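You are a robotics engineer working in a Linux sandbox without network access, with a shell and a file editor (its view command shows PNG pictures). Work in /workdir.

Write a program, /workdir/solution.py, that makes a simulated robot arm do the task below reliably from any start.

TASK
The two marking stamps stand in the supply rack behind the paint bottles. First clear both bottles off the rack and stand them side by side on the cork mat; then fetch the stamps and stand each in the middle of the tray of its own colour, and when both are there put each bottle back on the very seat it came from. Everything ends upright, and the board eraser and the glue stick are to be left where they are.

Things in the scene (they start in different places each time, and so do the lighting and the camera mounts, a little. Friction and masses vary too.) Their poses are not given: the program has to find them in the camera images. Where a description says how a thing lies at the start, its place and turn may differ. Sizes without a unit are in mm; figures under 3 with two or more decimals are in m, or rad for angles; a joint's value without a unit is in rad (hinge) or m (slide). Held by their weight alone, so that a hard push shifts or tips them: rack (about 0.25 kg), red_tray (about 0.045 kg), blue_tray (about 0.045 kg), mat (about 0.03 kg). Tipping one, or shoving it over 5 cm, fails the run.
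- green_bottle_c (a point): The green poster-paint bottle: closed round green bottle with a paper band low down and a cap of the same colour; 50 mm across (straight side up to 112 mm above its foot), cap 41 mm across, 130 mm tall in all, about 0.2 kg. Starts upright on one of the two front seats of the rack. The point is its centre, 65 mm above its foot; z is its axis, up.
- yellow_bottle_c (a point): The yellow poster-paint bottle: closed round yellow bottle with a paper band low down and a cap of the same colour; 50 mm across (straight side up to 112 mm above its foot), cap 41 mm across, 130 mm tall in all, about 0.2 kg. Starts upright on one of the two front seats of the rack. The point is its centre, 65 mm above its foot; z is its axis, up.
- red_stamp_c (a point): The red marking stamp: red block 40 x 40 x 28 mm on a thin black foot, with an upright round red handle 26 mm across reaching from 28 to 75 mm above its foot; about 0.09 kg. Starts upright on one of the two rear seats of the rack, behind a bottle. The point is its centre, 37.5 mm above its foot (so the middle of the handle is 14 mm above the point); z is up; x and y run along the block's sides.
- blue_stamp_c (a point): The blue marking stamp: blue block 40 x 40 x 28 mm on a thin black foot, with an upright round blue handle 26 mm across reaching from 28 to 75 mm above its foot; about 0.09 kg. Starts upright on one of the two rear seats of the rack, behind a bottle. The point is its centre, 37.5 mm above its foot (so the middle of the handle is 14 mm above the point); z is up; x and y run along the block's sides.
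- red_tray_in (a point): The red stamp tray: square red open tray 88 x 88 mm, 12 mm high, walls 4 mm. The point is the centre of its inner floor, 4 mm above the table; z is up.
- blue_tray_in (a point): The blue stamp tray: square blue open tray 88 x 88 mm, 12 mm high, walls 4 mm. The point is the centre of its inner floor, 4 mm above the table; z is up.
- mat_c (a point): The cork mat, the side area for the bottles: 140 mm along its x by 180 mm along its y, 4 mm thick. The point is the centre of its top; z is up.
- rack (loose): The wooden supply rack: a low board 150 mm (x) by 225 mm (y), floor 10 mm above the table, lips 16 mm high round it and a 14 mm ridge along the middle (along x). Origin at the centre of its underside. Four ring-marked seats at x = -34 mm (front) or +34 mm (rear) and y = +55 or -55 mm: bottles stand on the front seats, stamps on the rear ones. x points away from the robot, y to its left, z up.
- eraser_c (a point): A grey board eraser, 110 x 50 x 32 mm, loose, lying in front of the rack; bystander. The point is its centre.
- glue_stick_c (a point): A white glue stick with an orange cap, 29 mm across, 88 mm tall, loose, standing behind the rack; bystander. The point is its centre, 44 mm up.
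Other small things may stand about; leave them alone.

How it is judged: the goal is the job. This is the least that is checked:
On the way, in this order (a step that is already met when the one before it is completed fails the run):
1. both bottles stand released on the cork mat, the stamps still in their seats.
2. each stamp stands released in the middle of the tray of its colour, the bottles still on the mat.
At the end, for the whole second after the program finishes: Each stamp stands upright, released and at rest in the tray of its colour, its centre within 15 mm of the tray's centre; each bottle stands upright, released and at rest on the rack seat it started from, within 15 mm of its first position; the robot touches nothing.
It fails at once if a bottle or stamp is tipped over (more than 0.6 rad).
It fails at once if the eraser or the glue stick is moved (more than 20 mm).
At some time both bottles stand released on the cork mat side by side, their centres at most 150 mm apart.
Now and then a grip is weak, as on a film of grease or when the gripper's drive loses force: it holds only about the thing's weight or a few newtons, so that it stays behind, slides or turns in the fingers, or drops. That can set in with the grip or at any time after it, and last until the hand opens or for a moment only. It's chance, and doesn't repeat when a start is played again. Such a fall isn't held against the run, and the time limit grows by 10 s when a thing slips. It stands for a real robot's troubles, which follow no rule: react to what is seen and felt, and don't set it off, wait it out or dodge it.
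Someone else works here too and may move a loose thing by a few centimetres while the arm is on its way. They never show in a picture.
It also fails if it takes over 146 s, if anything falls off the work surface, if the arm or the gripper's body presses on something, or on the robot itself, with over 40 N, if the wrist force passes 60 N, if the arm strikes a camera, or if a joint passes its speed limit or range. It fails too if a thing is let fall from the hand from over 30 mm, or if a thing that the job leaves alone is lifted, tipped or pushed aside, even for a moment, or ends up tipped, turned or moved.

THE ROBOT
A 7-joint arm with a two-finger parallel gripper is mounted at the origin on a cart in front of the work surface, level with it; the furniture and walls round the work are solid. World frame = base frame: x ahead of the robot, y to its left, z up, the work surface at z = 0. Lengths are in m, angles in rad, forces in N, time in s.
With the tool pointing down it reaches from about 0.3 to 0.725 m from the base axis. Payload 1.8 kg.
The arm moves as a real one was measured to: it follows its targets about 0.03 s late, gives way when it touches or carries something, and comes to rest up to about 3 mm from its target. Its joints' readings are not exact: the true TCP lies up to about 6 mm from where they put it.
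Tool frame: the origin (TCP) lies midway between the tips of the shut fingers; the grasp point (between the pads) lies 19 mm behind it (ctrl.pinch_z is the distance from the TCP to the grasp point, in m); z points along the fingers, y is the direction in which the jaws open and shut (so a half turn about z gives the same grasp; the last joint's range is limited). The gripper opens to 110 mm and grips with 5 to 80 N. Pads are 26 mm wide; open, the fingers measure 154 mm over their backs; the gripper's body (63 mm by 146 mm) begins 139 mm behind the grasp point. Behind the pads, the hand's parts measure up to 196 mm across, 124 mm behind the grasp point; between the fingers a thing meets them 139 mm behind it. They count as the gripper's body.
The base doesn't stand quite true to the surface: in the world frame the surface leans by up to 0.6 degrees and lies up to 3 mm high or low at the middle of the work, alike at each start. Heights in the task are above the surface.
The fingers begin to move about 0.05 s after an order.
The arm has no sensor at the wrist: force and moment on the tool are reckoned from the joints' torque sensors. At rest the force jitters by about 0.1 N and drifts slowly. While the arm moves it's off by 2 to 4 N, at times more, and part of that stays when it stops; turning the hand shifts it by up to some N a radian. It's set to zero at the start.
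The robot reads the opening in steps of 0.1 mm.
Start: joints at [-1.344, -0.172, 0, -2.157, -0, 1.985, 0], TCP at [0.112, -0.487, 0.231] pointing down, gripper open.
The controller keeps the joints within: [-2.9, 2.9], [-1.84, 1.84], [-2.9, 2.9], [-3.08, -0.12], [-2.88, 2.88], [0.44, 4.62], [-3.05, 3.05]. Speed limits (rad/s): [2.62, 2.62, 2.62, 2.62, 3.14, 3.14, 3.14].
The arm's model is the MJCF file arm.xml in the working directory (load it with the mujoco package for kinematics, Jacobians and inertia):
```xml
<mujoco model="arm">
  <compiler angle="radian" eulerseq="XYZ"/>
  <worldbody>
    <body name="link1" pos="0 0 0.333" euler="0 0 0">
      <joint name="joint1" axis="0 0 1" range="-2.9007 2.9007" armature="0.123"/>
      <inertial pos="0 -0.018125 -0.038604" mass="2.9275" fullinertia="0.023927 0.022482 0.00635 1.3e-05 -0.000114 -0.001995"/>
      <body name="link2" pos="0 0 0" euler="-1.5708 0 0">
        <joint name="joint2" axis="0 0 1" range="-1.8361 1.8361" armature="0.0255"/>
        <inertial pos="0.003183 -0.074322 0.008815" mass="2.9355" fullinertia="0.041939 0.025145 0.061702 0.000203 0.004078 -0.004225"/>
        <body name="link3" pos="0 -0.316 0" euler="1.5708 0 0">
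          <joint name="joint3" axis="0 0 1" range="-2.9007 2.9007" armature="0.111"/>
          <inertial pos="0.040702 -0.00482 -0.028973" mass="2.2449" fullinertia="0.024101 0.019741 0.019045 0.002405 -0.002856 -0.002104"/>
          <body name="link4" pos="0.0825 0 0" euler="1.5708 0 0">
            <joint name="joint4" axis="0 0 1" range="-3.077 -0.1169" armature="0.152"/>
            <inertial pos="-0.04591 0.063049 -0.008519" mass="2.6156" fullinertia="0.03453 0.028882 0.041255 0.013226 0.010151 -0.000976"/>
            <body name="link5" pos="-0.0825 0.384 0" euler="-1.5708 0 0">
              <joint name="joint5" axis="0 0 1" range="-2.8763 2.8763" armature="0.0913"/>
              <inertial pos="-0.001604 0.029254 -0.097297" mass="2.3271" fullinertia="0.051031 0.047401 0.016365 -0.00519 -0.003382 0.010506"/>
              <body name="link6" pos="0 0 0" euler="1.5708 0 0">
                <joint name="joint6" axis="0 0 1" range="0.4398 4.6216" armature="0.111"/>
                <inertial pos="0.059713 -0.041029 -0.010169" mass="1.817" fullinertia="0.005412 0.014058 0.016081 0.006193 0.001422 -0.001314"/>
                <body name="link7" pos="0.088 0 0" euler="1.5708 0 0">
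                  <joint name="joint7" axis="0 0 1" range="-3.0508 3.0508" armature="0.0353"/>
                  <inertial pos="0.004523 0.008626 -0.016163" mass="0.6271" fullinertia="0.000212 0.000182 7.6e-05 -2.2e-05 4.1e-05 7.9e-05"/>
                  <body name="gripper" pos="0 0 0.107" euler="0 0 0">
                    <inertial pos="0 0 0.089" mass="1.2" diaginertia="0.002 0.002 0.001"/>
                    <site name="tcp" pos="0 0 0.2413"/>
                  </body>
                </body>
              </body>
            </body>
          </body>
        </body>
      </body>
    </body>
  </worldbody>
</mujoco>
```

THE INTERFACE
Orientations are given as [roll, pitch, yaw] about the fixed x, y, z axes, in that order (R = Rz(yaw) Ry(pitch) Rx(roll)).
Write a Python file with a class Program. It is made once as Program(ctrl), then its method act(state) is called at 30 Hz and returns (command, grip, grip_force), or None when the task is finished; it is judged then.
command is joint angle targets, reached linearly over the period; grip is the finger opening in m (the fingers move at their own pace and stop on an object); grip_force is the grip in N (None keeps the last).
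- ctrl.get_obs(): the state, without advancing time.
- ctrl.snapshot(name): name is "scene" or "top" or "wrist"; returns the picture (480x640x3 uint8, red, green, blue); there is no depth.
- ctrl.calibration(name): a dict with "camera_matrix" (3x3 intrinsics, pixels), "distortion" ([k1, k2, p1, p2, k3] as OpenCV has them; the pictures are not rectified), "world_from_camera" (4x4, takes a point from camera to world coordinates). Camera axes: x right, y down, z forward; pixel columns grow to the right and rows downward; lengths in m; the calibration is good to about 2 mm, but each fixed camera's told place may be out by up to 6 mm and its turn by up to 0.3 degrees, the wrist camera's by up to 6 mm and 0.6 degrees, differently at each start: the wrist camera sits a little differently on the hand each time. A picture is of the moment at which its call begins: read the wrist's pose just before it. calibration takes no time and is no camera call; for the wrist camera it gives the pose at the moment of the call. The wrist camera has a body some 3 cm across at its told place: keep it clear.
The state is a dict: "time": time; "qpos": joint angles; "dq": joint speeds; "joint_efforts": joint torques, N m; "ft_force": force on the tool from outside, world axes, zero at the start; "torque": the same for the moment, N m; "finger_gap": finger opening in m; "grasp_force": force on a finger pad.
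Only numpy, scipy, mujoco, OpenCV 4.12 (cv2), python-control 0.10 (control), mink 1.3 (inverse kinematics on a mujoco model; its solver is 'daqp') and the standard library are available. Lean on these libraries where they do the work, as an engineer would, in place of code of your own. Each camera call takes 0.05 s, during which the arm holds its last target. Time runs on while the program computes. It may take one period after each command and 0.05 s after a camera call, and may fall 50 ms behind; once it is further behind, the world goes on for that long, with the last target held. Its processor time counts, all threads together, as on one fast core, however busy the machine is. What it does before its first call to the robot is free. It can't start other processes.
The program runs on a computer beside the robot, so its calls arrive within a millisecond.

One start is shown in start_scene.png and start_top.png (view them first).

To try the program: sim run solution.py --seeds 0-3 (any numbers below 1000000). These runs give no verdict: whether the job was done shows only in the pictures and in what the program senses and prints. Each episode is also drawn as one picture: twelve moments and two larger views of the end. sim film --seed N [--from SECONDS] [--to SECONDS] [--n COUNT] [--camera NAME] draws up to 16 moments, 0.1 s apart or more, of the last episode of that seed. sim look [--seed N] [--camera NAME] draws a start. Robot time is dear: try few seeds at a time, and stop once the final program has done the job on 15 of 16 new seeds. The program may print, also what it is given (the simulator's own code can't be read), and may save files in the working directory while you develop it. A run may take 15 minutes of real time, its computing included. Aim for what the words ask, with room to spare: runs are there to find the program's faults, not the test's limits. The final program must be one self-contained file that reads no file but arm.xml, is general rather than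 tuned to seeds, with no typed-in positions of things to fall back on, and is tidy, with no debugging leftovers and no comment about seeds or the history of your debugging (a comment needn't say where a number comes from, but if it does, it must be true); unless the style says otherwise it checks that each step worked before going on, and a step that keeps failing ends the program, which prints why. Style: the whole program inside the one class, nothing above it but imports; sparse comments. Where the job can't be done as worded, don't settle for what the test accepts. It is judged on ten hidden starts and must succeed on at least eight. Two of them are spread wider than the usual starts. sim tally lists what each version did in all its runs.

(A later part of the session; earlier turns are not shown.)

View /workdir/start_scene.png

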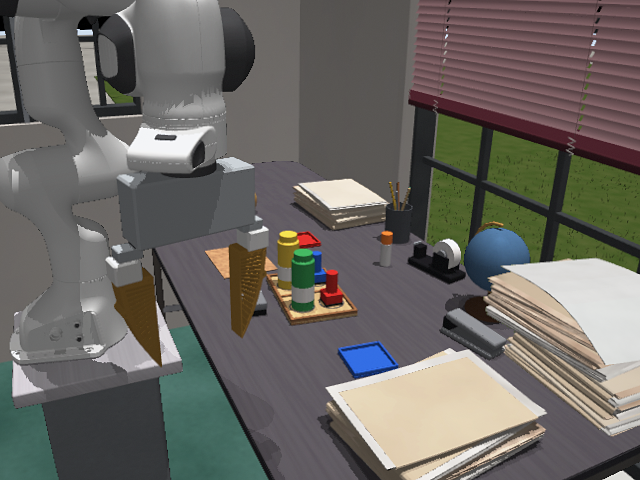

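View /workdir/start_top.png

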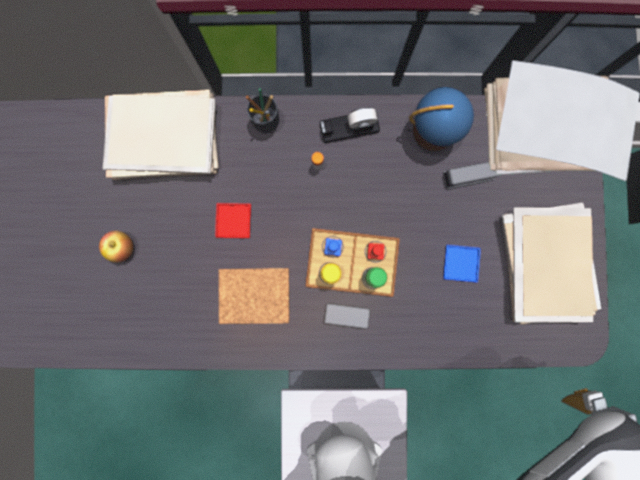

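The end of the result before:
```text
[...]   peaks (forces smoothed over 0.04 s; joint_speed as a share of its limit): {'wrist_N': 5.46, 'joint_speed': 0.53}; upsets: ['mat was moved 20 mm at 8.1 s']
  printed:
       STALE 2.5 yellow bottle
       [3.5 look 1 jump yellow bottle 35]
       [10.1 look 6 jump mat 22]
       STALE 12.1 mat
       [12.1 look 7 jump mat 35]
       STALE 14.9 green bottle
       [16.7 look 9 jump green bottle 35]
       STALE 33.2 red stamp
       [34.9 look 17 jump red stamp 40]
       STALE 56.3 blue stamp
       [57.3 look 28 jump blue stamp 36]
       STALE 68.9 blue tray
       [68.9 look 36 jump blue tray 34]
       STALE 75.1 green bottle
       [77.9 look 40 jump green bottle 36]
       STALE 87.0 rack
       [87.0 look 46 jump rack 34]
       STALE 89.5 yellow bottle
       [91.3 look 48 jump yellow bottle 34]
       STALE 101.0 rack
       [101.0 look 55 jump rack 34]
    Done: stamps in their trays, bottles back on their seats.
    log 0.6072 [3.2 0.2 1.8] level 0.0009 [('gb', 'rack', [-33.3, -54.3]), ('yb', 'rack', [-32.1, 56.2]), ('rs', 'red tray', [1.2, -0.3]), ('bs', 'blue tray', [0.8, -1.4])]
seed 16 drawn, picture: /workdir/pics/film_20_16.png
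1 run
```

```bash
cd /workdir; sed -n '195,$p' solution.py; awk 'length>120{print FILENAME": "FNR": "length}' solution.py; wc -l solution.py; grep -c route dev/log_0.6072.txt; grep -E "route|SETDOWN" dev/log_0.6072.txt | cut -c1-90
```

View /workdir/pics/film_20_16.png

```text
                if base not in view.seen:
                    raise self.Failed(f"the {base} is not in sight")
                return
            # A goal that keeps moving away is being pushed by a thing that has slid down unseen.
            nudges += 2 if 0.005 < distance < 0.06 else distance < 0.06
            if nudges > 4:
                break
            route, clear = self.route(name, goal)
            if not clear:
                height = self.level + self.HOVER - 0.015
                yield from self.move_held(thing.pose, height)
            legs = int(np.ceil(distance / self.LEG))
            if name in self.STAMPS:
                turn = self.wrap(self.things[base].pose[3] - thing.pose[3], np.pi / 2)
            else:
                turn = self.wrap(self.things[base].pose[3] - self.yaw(), np.pi)
            yield from self.move_held(route[:len(route) // legs], height, turn / legs)
        raise self.Failed(f"could not line it up over the {base}")

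    def move_held(self, route, height, turn=0.0):
        """Takes the held thing's foot along a route; stops at once if it slips."""
        route = np.atleast_2d(route)[:, :2]
        offset = Rotation.from_euler("z", turn).apply(self.tcp(self.planned) - self.held_pose()[:3])
        points = np.c_[route, np.full(len(route), height)] + offset
        ticks = itertools.count(1)

        def slipped():
            if self.grip_changed():
                return True
            slide = self.slide(self.wrist_view()) if next(ticks) % 3 == 0 else None
            return slide is not None and abs(slide - self.slide_bias) > 0.005

        if (yield from self.move(points, self.yaw() + turn, speed=0.18, stop=slipped)):
            raise self.Failed("it slipped")

    def grip_changed(self):
        return (abs(self.state["finger_gap"] - self.held_gap) > 0.002
                or self.state["grasp_force"] < 0.4 * self.GRIP_FORCE)

    def slide(self, view):
        """How far the held thing is seen to hang from where it was gripped; None if it can't be seen."""
        expected = self.held_pose()
        pose, quality = self.fit(view, self.held, expected, (2,), in_sight=0.07)
        return None if quality < 0 else np.inf if quality < 0.5 else expected[2] - pose[2]

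    def set_down(self):
        yield from self.lower()
        pose = self.held_pose()
        if pose[2] - self.floor(pose) > 0.008:
            raise self.Failed("it touched down too early")
        yield from self.release()

    def set_aside(self):
        """Stands a badly held thing on the nearest level spot, to be gripped anew."""
        yield from self.wait(0.2)
        if self.state["finger_gap"] > 0.01:
            pose, quality = self.fit(self.look(), self.held, self.held_pose(), (0, 1, 2))
            if quality > 0.6:
                self.in_hand = np.linalg.inv(self.tool()) @ self.frame(pose)
            pose = self.held_pose()
            shift = self.level_spot(self.held, pose[:2]) - pose[:2]
            if shift.any():
                yield from self.move(self.tcp(self.planned) + [*shift, 0], speed=0.06)
            yield from self.lower()
        yield from self.release()

    def lower(self):
        """Lowers the held thing until it is felt to stand, or must be standing."""
        pose = self.held_pose()
        drop = max(pose[2] - self.floor(pose), 0.0)
        if drop > 0.04:
            yield from self.move(self.tcp(self.planned) - [0, 0, drop - 0.03], speed=0.12, stop=self.bump(10.0))
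        depth = self.held_pose()[2] - self.floor(pose) + 0.008
        yield from self.move(self.tcp(self.planned) - [0, 0, depth], speed=0.025, stop=self.bump(6.0))

    def release(self):
        thing = self.things[self.held]
        thing.pose = self.held_pose()
        thing.pose[2] = self.floor(thing.pose)
        self.held = None
        yield from self.set_fingers(thing.width + 0.028)

    def inspect(self, name):
        """Finds where a thing really stands; only from the side does a stamp stand out against its own tray."""
        thing = self.things[name]
        tray = self.own_tray_under(name)
        if self.sighted(name) and not tray:
            return
        side = np.copysign(0.24 if tray else 0.1, thing.pose[1])
        for offset in ((0.05, side), (0.05, -side), (0.1, side / 2)):
            yield from self.travel(self.within_reach(thing.pose[:2] - offset), 0.0)
            if name in self.look(name, tray).seen:
                return
        raise self.Failed(f"the {name} is not seen standing; it may have fallen over")

    # ---- motion ----

    def tool(self, configuration=None):
        if configuration is None:
            configuration = self.measured
            configuration.update(self.state["qpos"])
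        return configuration.get_transform_frame_to_world("tcp", "site").as_matrix()

    def tcp(self, configuration=None):
        return self.tool(configuration)[:3, 3]

    def yaw(self):
        tool = self.tool(self.planned)
        return np.arctan2(tool[0, 1], -tool[1, 1])

    def aim(self, position, rotation):
        self.reach_task.set_target(mink.SE3.from_rotation_and_translation(
            mink.SO3.from_matrix(rotation.as_matrix()), position))
        before = self.planned.q
        for _ in range(2):
            velocity = mink.solve_ik(self.planned, [self.reach_task, self.elbow_task], self.DT, "daqp",
                                     damping=1e-6, limits=self.limits)
            self.planned.integrate_inplace(velocity, self.DT)
        step = self.planned.q - before
        self.planned.update(before + step / max(1.0, np.abs(step).max() / (2.0 * self.DT)))

    def move(self, points, yaw=None, speed=0.4, stop=None, rest=3):
        """Follows a polyline with smooth speed ramps; returns True if `stop` cut the move short."""
        start = self.tool(self.planned)
        points = np.vstack([start[:3, 3], points])
        arc = np.r_[0, np.cumsum(np.linalg.norm(np.diff(points, axis=0), axis=1) + 1e-9)]
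        turns = Rotation.concatenate([Rotation.from_matrix(start[:3, :3]),
                                      Rotation.from_euler("xyz", [np.pi, 0, self.yaw() if yaw is None else yaw])])
        slerp = Slerp([0, 1], turns)
        cruise = max(arc[-1] / speed, (turns[0].inv() * turns[1]).magnitude() / 1.2, self.DT)
        pace = np.convolve(np.ones(int(np.ceil(cruise / self.DT))), np.hanning(19)[1:-1])
        for share in np.r_[np.minimum(np.cumsum(pace) / pace.sum(), 1.0), np.ones(rest)]:
            self.aim(np.array([np.interp(share * arc[-1], arc, axis) for axis in points.T]), slerp(share))
            yield
            if stop and stop():
                yield from self.wait(0.1)
                return True
        return False

    def travel(self, place, yaw):
        yield from self.rise()
        yield from self.move(np.r_[place[:2], self.level + self.HOVER], yaw)

    def rise(self):
        position = self.tcp(self.planned)
        if position[2] < self.level + self.HOVER - 0.02:
            yield from self.move(np.r_[position[:2], self.level + self.HOVER], speed=0.3, rest=1)

    def bump(self, newtons):
        """A test for an upward push on the hand, beyond what the sensor reads now."""
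        bias = self.state["ft_force"][2]
        return lambda: self.state["ft_force"][2] - bias > newtons

    def wait(self, seconds):
        for _ in range(round(seconds / self.DT)):
            yield

    def set_fingers(self, opening):
        self.grip = opening
        yield from self.wait(0.2)
        for _ in range(45):
            gap = self.state["finger_gap"]
            yield from self.wait(2 * self.DT)
            if abs(self.state["finger_gap"] - gap) < 0.0003:
                return

    def within_reach(self, place):
        radius = np.linalg.norm(place)
        return place * np.clip(radius, self.REACH[0] + 0.02, self.REACH[1] - 0.04) / radius

    def route(self, name, goal):
        """The best of a fan of Bezier curves to the goal, and whether it keeps clear of everything."""
        start = self.things[name].pose[:2]
        chord = goal[:2] - start
        length = np.linalg.norm(chord)
        along = chord / length
        across = np.array([-along[1], along[0]])
        bends = np.array([a * along + b * across for a in (-0.25, 0.0, 0.25) for b in np.linspace(-0.8, 0.8, 13)])
        bends *= min(length * 1.5, 0.3)
        first, second = np.repeat(bends, len(bends), axis=0), np.tile(bends, (len(bends), 1))
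        t = np.linspace(0, 1, 48)[:, None]
        curves = start + t * chord + 3 * t * (1 - t) * ((1 - t) * first[:, None] + t * second[:, None])

        room = self.room(name, curves)
        radius = np.linalg.norm(curves, axis=-1)
        penalty = (np.maximum(0, 1 - room / 0.035) ** 2 * 4
                   + 200 * np.maximum(0, np.maximum(self.REACH[0] - radius, radius - self.REACH[1])))
        for tray in self.BASES[2:]:
            penalty += 0.7 * (np.linalg.norm(curves - self.things[tray].pose[:2], axis=-1) < 0.08)
        cost = (np.linalg.norm(np.diff(curves, axis=1), axis=-1) * (1 + penalty[:, 1:])).sum(axis=1)
        clear = room.min(axis=1) > min(0.012, room[0, 0] - 0.002, room[0, -1] - 0.002)
        best = np.argmin(cost + 10 * ~clear)
        return curves[best], clear[best]

    def room(self, name, places):
        """The free distance round a held thing and the fingers at each of the places."""
        cells = np.clip(np.rint(self.to_map(places - self.map_shift)).astype(int), 0, np.array(self.clutter.shape[::-1]) - 1)
        room = self.clutter[cells[..., 1], cells[..., 0]]
        for other in self.BOTTLES + self.STAMPS:
            if other != name:
                radius = 0.04 if other in self.BOTTLES else 0.028
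                room = np.minimum(room, np.linalg.norm(places - self.things[other].pose[:2], axis=-1) - radius)
        return room - 0.028

    def level_spot(self, name, place):
        """The nearest place where a thing's foot is clear of every lip, ridge, wall and edge."""
        steps = np.arange(-30, 31) * 0.004
        places = place + np.stack(np.meshgrid(steps, steps), axis=-1).reshape(-1, 2)
        foot = 0.028
        good = np.ones(len(places), bool)
        for base in self.BASES:
            local = np.abs(self.local(base, places))
            beyond = local - self.things[base].half
            outside = np.linalg.norm(np.maximum(beyond, 0), axis=1) > foot + 0.004
            inside = beyond.max(axis=1) < -foot - 0.007
            good &= outside | (inside & (local[:, 1] > foot + 0.005) if base == "rack" else inside)
        cost = np.linalg.norm(places - place, axis=1) + 3 * np.maximum(0, 0.012 - self.room(name, places))
        return places[np.argmin(cost + ~good)]

    # ---- geometry ----

    @staticmethod
    def describe_things():
        """Each thing's coloured body as convex parts, with the sizes needed to handle it."""
        def box(x, y, low, high):
            return np.array(list(itertools.product((-x / 2, x / 2), (-y / 2, y / 2), (low, high))))

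        def drum(width, low, high):
            return np.array([(width / 2 * np.cos(a), width / 2 * np.sin(a), z)
                             for a in np.arange(24) * np.pi / 12 for z in (low, high)])

        def base(colour, x, y, height, floor):
            parts = [box(x, y, 0, height)]
            return SimpleNamespace(colour=colour, parts=parts, solid=parts, free=(0, 1, 3), pose=None,
                                   half=np.array([x, y]) / 2, floor=floor)

        things = {"rack": base("wood", 0.15, 0.225, 0.016, 0.01), "mat": base("wood", 0.14, 0.18, 0.004, 0.004)}
        for colour in ("red", "blue"):
            things[colour + " tray"] = base(colour, 0.088, 0.088, 0.012, 0.004)
        for colour in ("green", "yellow"):
            cap = drum(0.041, 0.112, 0.13)
            things[colour + " bottle"] = SimpleNamespace(
                colour=colour, parts=[drum(0.05, 0.056, 0.112), cap], solid=[drum(0.05, 0, 0.112), cap],
                free=(0, 1), pose=None, width=0.05, shoulder=0.112, height=0.13)
        for colour in ("red", "blue"):
            parts = [box(0.04, 0.04, 0.003, 0.028), drum(0.026, 0.028, 0.075)]
            things[colour + " stamp"] = SimpleNamespace(
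                colour=colour, parts=parts, solid=parts, free=(0, 1, 3), pose=None,
                width=0.026, shoulder=0.075, height=0.075)
        return things

    @staticmethod
    def frame(pose):
        x, y, z, yaw = pose
        cos, sin = np.cos(yaw), np.sin(yaw)
        return np.array([[cos, -sin, 0, x], [sin, cos, 0, y], [0, 0, 1, z], [0, 0, 0, 1]])

    @staticmethod
    def unframe(frame):
        return np.r_[frame[:3, 3], np.arctan2(frame[1, 0], frame[0, 0])]

    @staticmethod
    def apart(a, b):
        return np.hypot(a[0] - b[0], a[1] - b[1])

    @staticmethod
    def wrap(angle, period):
        return (angle + period / 2) % period - period / 2

    @staticmethod
    def to_map(place):
        """Column and row in the 4 mm map of the surface."""
        return (place + [0.0, 0.8]) / 0.004

    def point_on(self, base, spot):
        return (self.frame(self.things[base].pose) @ [*spot, 0, 1])[:2]

    def local(self, base, place):
        pose = self.things[base].pose
        return (place[..., :2] - pose[:2]) @ self.frame(pose)[:2, :2]

    def base_under(self, place, margin=0.0):
        for base in self.BASES:
            thing = self.things[base]
            if thing.pose is not None and np.all(np.abs(self.local(base, place)) < thing.half + margin):
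                return base
        return None

    def floor(self, place):
        base = self.base_under(place)
        return self.level + (self.things[base].floor if base else 0.0)

    def held_pose(self):
        return self.unframe(self.tool() @ self.in_hand)

    # ---- vision ----

    def photograph(self, camera):
        self.state = self.ctrl.get_obs()
        calibration = self.ctrl.calibration(camera)
        matrix = np.array(calibration["camera_matrix"])
        image = cv2.undistort(self.ctrl.snapshot(camera), matrix, np.array(calibration["distortion"]))
        hue, saturation, value = cv2.split(cv2.cvtColor(image, cv2.COLOR_RGB2HSV))
        red, green, blue = cv2.split(image.astype(np.float32))
        glaring = value > 235
        masks = {"red": ((hue < 8) | (hue > 170)) & (green < 0.52 * red) | glaring & (hue < 4) & (saturation > 90),
                 "blue": (blue > 1.25 * np.maximum(red, green) + 4) | glaring & (blue > red + 70) & (blue >= green),
                 "green": (green > red + 6) & (green > 1.32 * blue + 4) | glaring & (green > np.maximum(red, blue) + 30),
                 "yellow": (green <= red + 6) & ((hue > 20) & (2 * green - red - blue > 0.28 * value)
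                                                 | (hue > 19) & (hue < 33) & (saturation > 135))}
        wood = (hue > 5) & (hue < 36) & (saturation > np.where(value > 200, 50, 95)) | glaring & (red >= blue + 4)
        masks["wood"] = wood & ~np.any(list(masks.values()), axis=0)
        masks = {colour: mask & (value > 30) for colour, mask in masks.items()}
        # Glare turns shaded yellow brown and shaded blue purple; such pixels are no evidence either way.
        unsure = {"yellow": (hue > 15) & (hue < 21) & (saturation > 120) & ~masks["yellow"],
                  "blue": (blue > 1.2 * green + 4) & (blue > 0.9 * red) & ~masks["blue"]}
        return SimpleNamespace(matrix=matrix, pose=np.array(calibration["world_from_camera"]), image=image,
                               saturation=saturation, masks=masks, unsure=unsure,
                               hidden=np.zeros(hue.shape, np.uint8), seen=set())

    @staticmethod
    def project(view, points):
        local = (points - view.pose[:3, 3]) @ view.pose[:3, :3]
        return local[:, :2] / np.maximum(local[:, 2:], 0.02) * view.matrix.diagonal()[:2] + view.matrix[:2, 2]

    @staticmethod
    def unproject(view, pixel, height):
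        ray = view.pose[:3, :3] @ np.linalg.solve(view.matrix, [*pixel, 1.0])
        return view.pose[:3, 3] + ray * (height - view.pose[2, 3]) / ray[2]

    def outline(self, view, parts, frame):
        return [self.project(view, part @ frame[:3, :3].T + frame[:3, 3]) for part in parts]

    @staticmethod
    def paint(canvas, outlines):
        for pixels in outlines:
            cv2.fillConvexPoly(canvas, cv2.convexHull(np.rint(pixels * 16).astype(np.int32)), 1, shift=4)
        return canvas

    def calibrate_wrist_camera(self):
        """Corrects the told mount so that the fingertips' corners appear where they are."""
        view = self.photograph("wrist")
        told = np.linalg.inv(self.tool()) @ view.pose
        corners = np.array([[0.013, side * self.state["finger_gap"] / 2, -0.002] for side in (-1, 1)])
        view.pose = told
        found = []
        for side, pixel in zip((1, -1), self.project(view, corners)):
            origin = np.rint(pixel).astype(int) - 28
            patch = view.image[origin[1]:origin[1] + 56, origin[0]:origin[0] + 56]
            patch = cv2.cvtColor(cv2.resize(patch, None, fx=4, fy=4), cv2.COLOR_RGB2HSV)
            finger = cv2.morphologyEx(cv2.inRange(patch, (10, 100, 30), (30, 255, 255)), cv2.MORPH_OPEN, np.ones((3, 3)))
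            pixels = (np.argwhere(finger)[:, ::-1] + 0.5) / 4 - 0.5 + origin
            if len(pixels) < 1000:
                raise self.Failed("the wrist camera does not show the fingertips")
            tip = pixels[np.argmax(pixels @ [side, -1])]
            edge = pixels[np.abs(pixels[:, 1] - tip[1] - 3) < 1, 0]
            found.append([side * np.max(side * edge), pixels[:, 1].min() - 0.4])

        def mount(change):
            shift = np.eye(4)
            shift[:3, :3], shift[:3, 3] = Rotation.from_rotvec(change[3:]).as_matrix(), change[:3]
            return told @ shift

        def misfit(change):
            view.pose = mount(change)
            return np.r_[(self.project(view, corners) - found).ravel() / 0.4, change[:3] / 0.004, change[3:] / 0.005]

        self.mount = mount(least_squares(misfit, np.zeros(6)).x)

    def find_layout(self):
        """Finds everything in the top picture while the arm is out of the way."""
        view = self.photograph("top")
        rack = self.things["rack"]
        guesses = self.blobs(view, "rack")
        for green, yellow in itertools.product(*(self.blobs(view, name) for name in self.BOTTLES)):
            if 0.08 < self.apart(green, yellow) < 0.14:
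                yaw = self.wrap(np.arctan2(green[0] - yellow[0], yellow[1] - green[1]), np.pi)
                middle = (green + yellow)[:2] / 2 - self.FRONT_ROW * np.array([np.cos(yaw), np.sin(yaw)])
                guesses.append(np.r_[middle, 0.0, yaw])
        self.identify(view, "rack", guesses)
        rack.pose[3] = self.wrap(rack.pose[3], np.pi)

        for pair, row in ((self.BOTTLES, self.FRONT_ROW), (self.STAMPS, -self.FRONT_ROW)):
            seats = [np.r_[self.point_on("rack", (row, y)), rack.floor, rack.pose[3]] for y in (-self.SEAT, self.SEAT)]
            self.identify(view, pair[0], seats)
            self.identify(view, pair[1], [max(seats, key=lambda seat: self.apart(seat, self.things[pair[0]].pose))])

        view.hidden = cv2.dilate(self.paint(view.hidden, self.outline(view, rack.solid, self.frame(rack.pose))), None)
        view.masks["wood"] &= view.saturation > 80      # cork, as against beige paper
        for name in self.BASES[1:]:
            self.identify(view, name, self.blobs(view, name))
        self.map_clutter(view)

    def identify(self, view, name, guesses):
        thing = self.things[name]
        fits = [self.fit(view, name, guess, thing.free) for guess in guesses]
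        thing.pose, quality = max(fits, key=lambda fit: fit[1], default=(None, 0.0))
        if quality < 0.25:
            raise self.Failed(f"the {name} is not in the top picture")

    def map_clutter(self, view):
        """Distance from each place on the surface to the nearest thing that is no part of the job."""
        def flatten(image, height):
            places = np.array([[0.3, -0.3], [0.7, -0.3], [0.7, 0.3], [0.3, 0.3]])
            pixels = self.project(view, np.c_[places, np.full(4, height)])
            warp = cv2.getPerspectiveTransform(np.float32(pixels), np.float32(self.to_map(places)))
            return cv2.warpPerspective(image, warp, (225, 400))

        known = np.zeros_like(view.hidden)
        for thing in self.things.values():
            self.paint(known, self.outline(view, thing.solid, self.frame(thing.pose)))
        surface = np.median(flatten(view.image, 0.0)[75:325, 60:190], axis=(0, 1))
        ratio = cv2.blur(view.image, (3, 3)) / surface
        shade = ratio.mean(axis=2)
        odd = (shade > 1.22) | (shade < 0.44) | (np.ptp(ratio, axis=2) > 0.3 * shade)
        odd = np.uint8(odd & (cv2.dilate(known, np.ones((7, 7))) == 0))
        odd = cv2.morphologyEx(odd, cv2.MORPH_OPEN, np.ones((3, 3)))
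        # What is seen may be the top of something tall, which then stands nearer to the camera.
        taken = np.max([flatten(odd, height) for height in (0.0, 0.045, 0.09)], axis=0)
        self.clutter = cv2.distanceTransform(1 - taken, cv2.DIST_L2, 5) * 0.004

    def blobs(self, view, name):
        """Upright poses suggested by patches of the thing's colour within the arm's reach."""
        thing = self.things[name]
        body = np.vstack(thing.parts)
        mask = np.uint8(view.masks[thing.colour] & (view.hidden == 0))
        mask = cv2.morphologyEx(mask, cv2.MORPH_OPEN, np.ones((3, 3)))
        poses = []
        for contour in cv2.findContours(mask, cv2.RETR_EXTERNAL, cv2.CHAIN_APPROX_SIMPLE)[0]:
            corners = np.array([self.unproject(view, pixel, self.level + body[:, 2].mean())[:2]
                                for pixel in cv2.boxPoints(cv2.minAreaRect(contour))])
            centre = corners.mean(axis=0)
            short, long = sorted(np.diff(corners[:3], axis=0), key=np.linalg.norm)
            share = np.linalg.norm(short) * np.linalg.norm(long) / np.ptp(body[:, :2], axis=0).prod()
            if 0.3 < share < 5 and centre[0] > 0.15 and np.linalg.norm(centre) < self.REACH[1] + 0.05:
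                height = self.level if name in self.BASES else self.floor(centre)
                poses.append(np.r_[centre, height, self.wrap(np.arctan2(-long[0], long[1]), np.pi)])
        return poses

    def fit(self, view, name, guess, free, in_sight=0.15):
        """Moves a thing's silhouette to cover the most of its colour and the least of anything else.

        Returns the pose and a quality from 0 to 1, or -1 if too little is in sight to tell.
        """
        thing = self.things[name]
        free = list(free)
        pixels = np.vstack(self.outline(view, thing.parts, self.frame(guess)))
        size = np.ptp(pixels, axis=0).max()
        low, span = pixels.min(axis=0) - 0.35 * size, np.ptp(pixels, axis=0) + 0.7 * size
        zoom = 240 / span.max()
        shape = tuple(np.ceil(span * zoom).astype(int))

        def draw(parts, pose):
            outlines = self.outline(view, parts, self.frame(pose))
            return self.paint(np.zeros(shape[::-1], np.uint8), [(part - low) * zoom for part in outlines])

        def crop(mask):
            return cv2.warpAffine(mask.astype(np.float32), np.c_[np.eye(2), -low] * zoom, shape)

        own = crop(view.masks[thing.colour])
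        visible = crop((view.hidden == 0) & np.logical_not(view.unsure.get(thing.colour, False))) > 0.99
        if np.count_nonzero(visible & (draw(thing.parts, guess) > 0)) < 50:
            return guess, -1.0
        for other_name, other in self.things.items():
            if other_name == name or other.pose is None:
                continue
            if other.colour == thing.colour:
                visible &= (cv2.dilate(draw(other.solid, other.pose), np.ones((5, 5))) == 0) | (own < 0.5)
            elif other_name not in self.BASES:
                visible &= (cv2.dilate(draw(other.solid, other.pose), np.ones((5, 5))) == 0) | (own > 0.5)
        weight = (2 * own - 1) * visible
        units = np.array([0.004, 0.004, 0.004, 0.1])[free]

        def posed(change):
            pose = guess.copy()
            pose[free] += change * units
            return pose

        def cost(change):
            silhouette = draw(thing.parts, posed(change))
            return 0.5 * change @ change - cv2.mean(weight, silhouette)[0] * cv2.countNonZero(silhouette)

        change = np.zeros(len(free))
        for step in (1.5, -0.5):
            simplex = change + np.vstack([np.zeros(len(free)), step * np.eye(len(free))])
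            change = minimize(cost, change, method="Nelder-Mead",
                              options=dict(initial_simplex=simplex, xatol=0.06, fatol=np.inf, maxfev=150)).x
        pose = posed(change)
        inside = draw(thing.parts, pose)
        near, far = np.ones((5, 5)), np.ones((21, 21))
        rim = cv2.dilate(inside, far) > cv2.dilate(inside, near)
        lining = cv2.erode(inside, near) > cv2.erode(inside, far)
        if not lining.any() or min(visible[rim].mean(), visible[lining].mean()) < in_sight:
            return guess, -1.0
        return pose, own[lining & visible].mean() * (1 - own[rim & visible].mean())

    def wrist_view(self):
        view = self.photograph("wrist")
        tool = self.tool()
        view.pose = tool @ self.mount
        half = self.state["finger_gap"] / 2 - 0.001
        finger = np.array([(x, half + y, z) for x in (-0.0145, 0.0145)
                           for y, z in ((0, 0.001), (0.006, 0.001), (0.03, -0.08), (0, -0.16), (0.08, -0.16))])
        palm = np.array([(x, y, -0.158) for x in (0.0, 0.025) for y in (-0.1, 0.1)])
        self.paint(view.hidden, self.outline(view, [finger, finger * [1, -1, 1], palm], tool))
        view.hidden[[0, 1, -2, -1]] = view.hidden[:, [0, 1, -2, -1]] = 1
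        return view

    def look(self, *wanted):
        view = self.wrist_view()
        if self.held:
            self.things[self.held].pose = self.held_pose()
        self.track(view, wanted)
        return view

    def track(self, view, wanted=()):
        """Updates the wanted things and all others in good sight; what stands on a base goes along with it."""
        for name, thing in self.things.items():
            pixel = self.project(view, self.frame(thing.pose)[None, :3, 3])[0]
            if name == self.held or not (0 < pixel[0] < 640 and 0 < pixel[1] < 440):
                continue
            in_sight, enough = (0.15, 0.62) if name in wanted else (0.5, 0.85)
            free = (0, 1) if self.own_tray_under(name) else thing.free
            pose, quality = self.fit(view, name, thing.pose, free, in_sight)
            if 0 <= quality < 0.8:
                fits = [self.fit(view, name, guess, free, in_sight)
                        for guess in self.blobs(view, name) + [pose] if self.apart(guess, thing.pose) < 0.09]
                pose, quality = max(fits + [(pose, quality)], key=lambda fit: fit[1])
            turn = self.wrap(pose[3] - thing.pose[3], np.pi if name in ("rack", "mat") else np.pi / 2)
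            if quality < enough or abs(turn) > np.pi / 4:
                continue
            pose[3] = thing.pose[3] + turn
            shift = self.frame(pose) @ np.linalg.inv(self.frame(thing.pose))
            for other in self.BOTTLES + self.STAMPS:
                rider = self.things[other]
                if other != self.held and self.base_under(rider.pose) == name:
                    rider.pose = self.unframe(shift @ self.frame(rider.pose))
            if name not in self.BASES:
                pose[2] = self.floor(pose)
            thing.pose = pose
            view.seen.add(name)
solution.py: 391: 125
solution.py: 502: 121
solution.py: 545: 121
735 solution.py
15
7.17 route 48 True 0.012
10.14 route 48 True 0.123
12.14 SETDOWN [ 0.4188  0.3873  0.0297 -0.0603] 0.047527999999999994 29.996232538178447
20.39 route 48 True 0.014
25.46 route 48 True 0.031
28.49 SETDOWN [ 0.4125  0.2852  0.1607 -0.0724] 0.047527999999999994 29.99841399527213
39.69 route 48 True 0.024
44.31 route 48 True 0.028
47.27 route 48 True 0.033
50.24 SETDOWN [0.6151 0.3658 0.1608 0.0239] 0.023295999999999997 30.00145922338106
62.02 route 48 True 0.022
64.66 route 48 True 0.025
66.99 route 48 True 0.025
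68.88 SETDOWN [ 0.4876 -0.3491  0.0298  0.1201] 0.023295999999999997 30.001157615370175
81.97 route 48 True 0.036
84.46 route 48 True 0.127
86.97 SETDOWN [ 0.5839 -0.0321  0.0297  0.5728] 0.047631999999999994 29.947907169789687
95.14 route 48 True 0.04
97.33 route 48 True 0.04
98.94 route 48 True 0.04
101.01 SETDOWN [0.5649 0.0761 0.0296 0.1871] 0.047631999999999994 29.958216563463793
```

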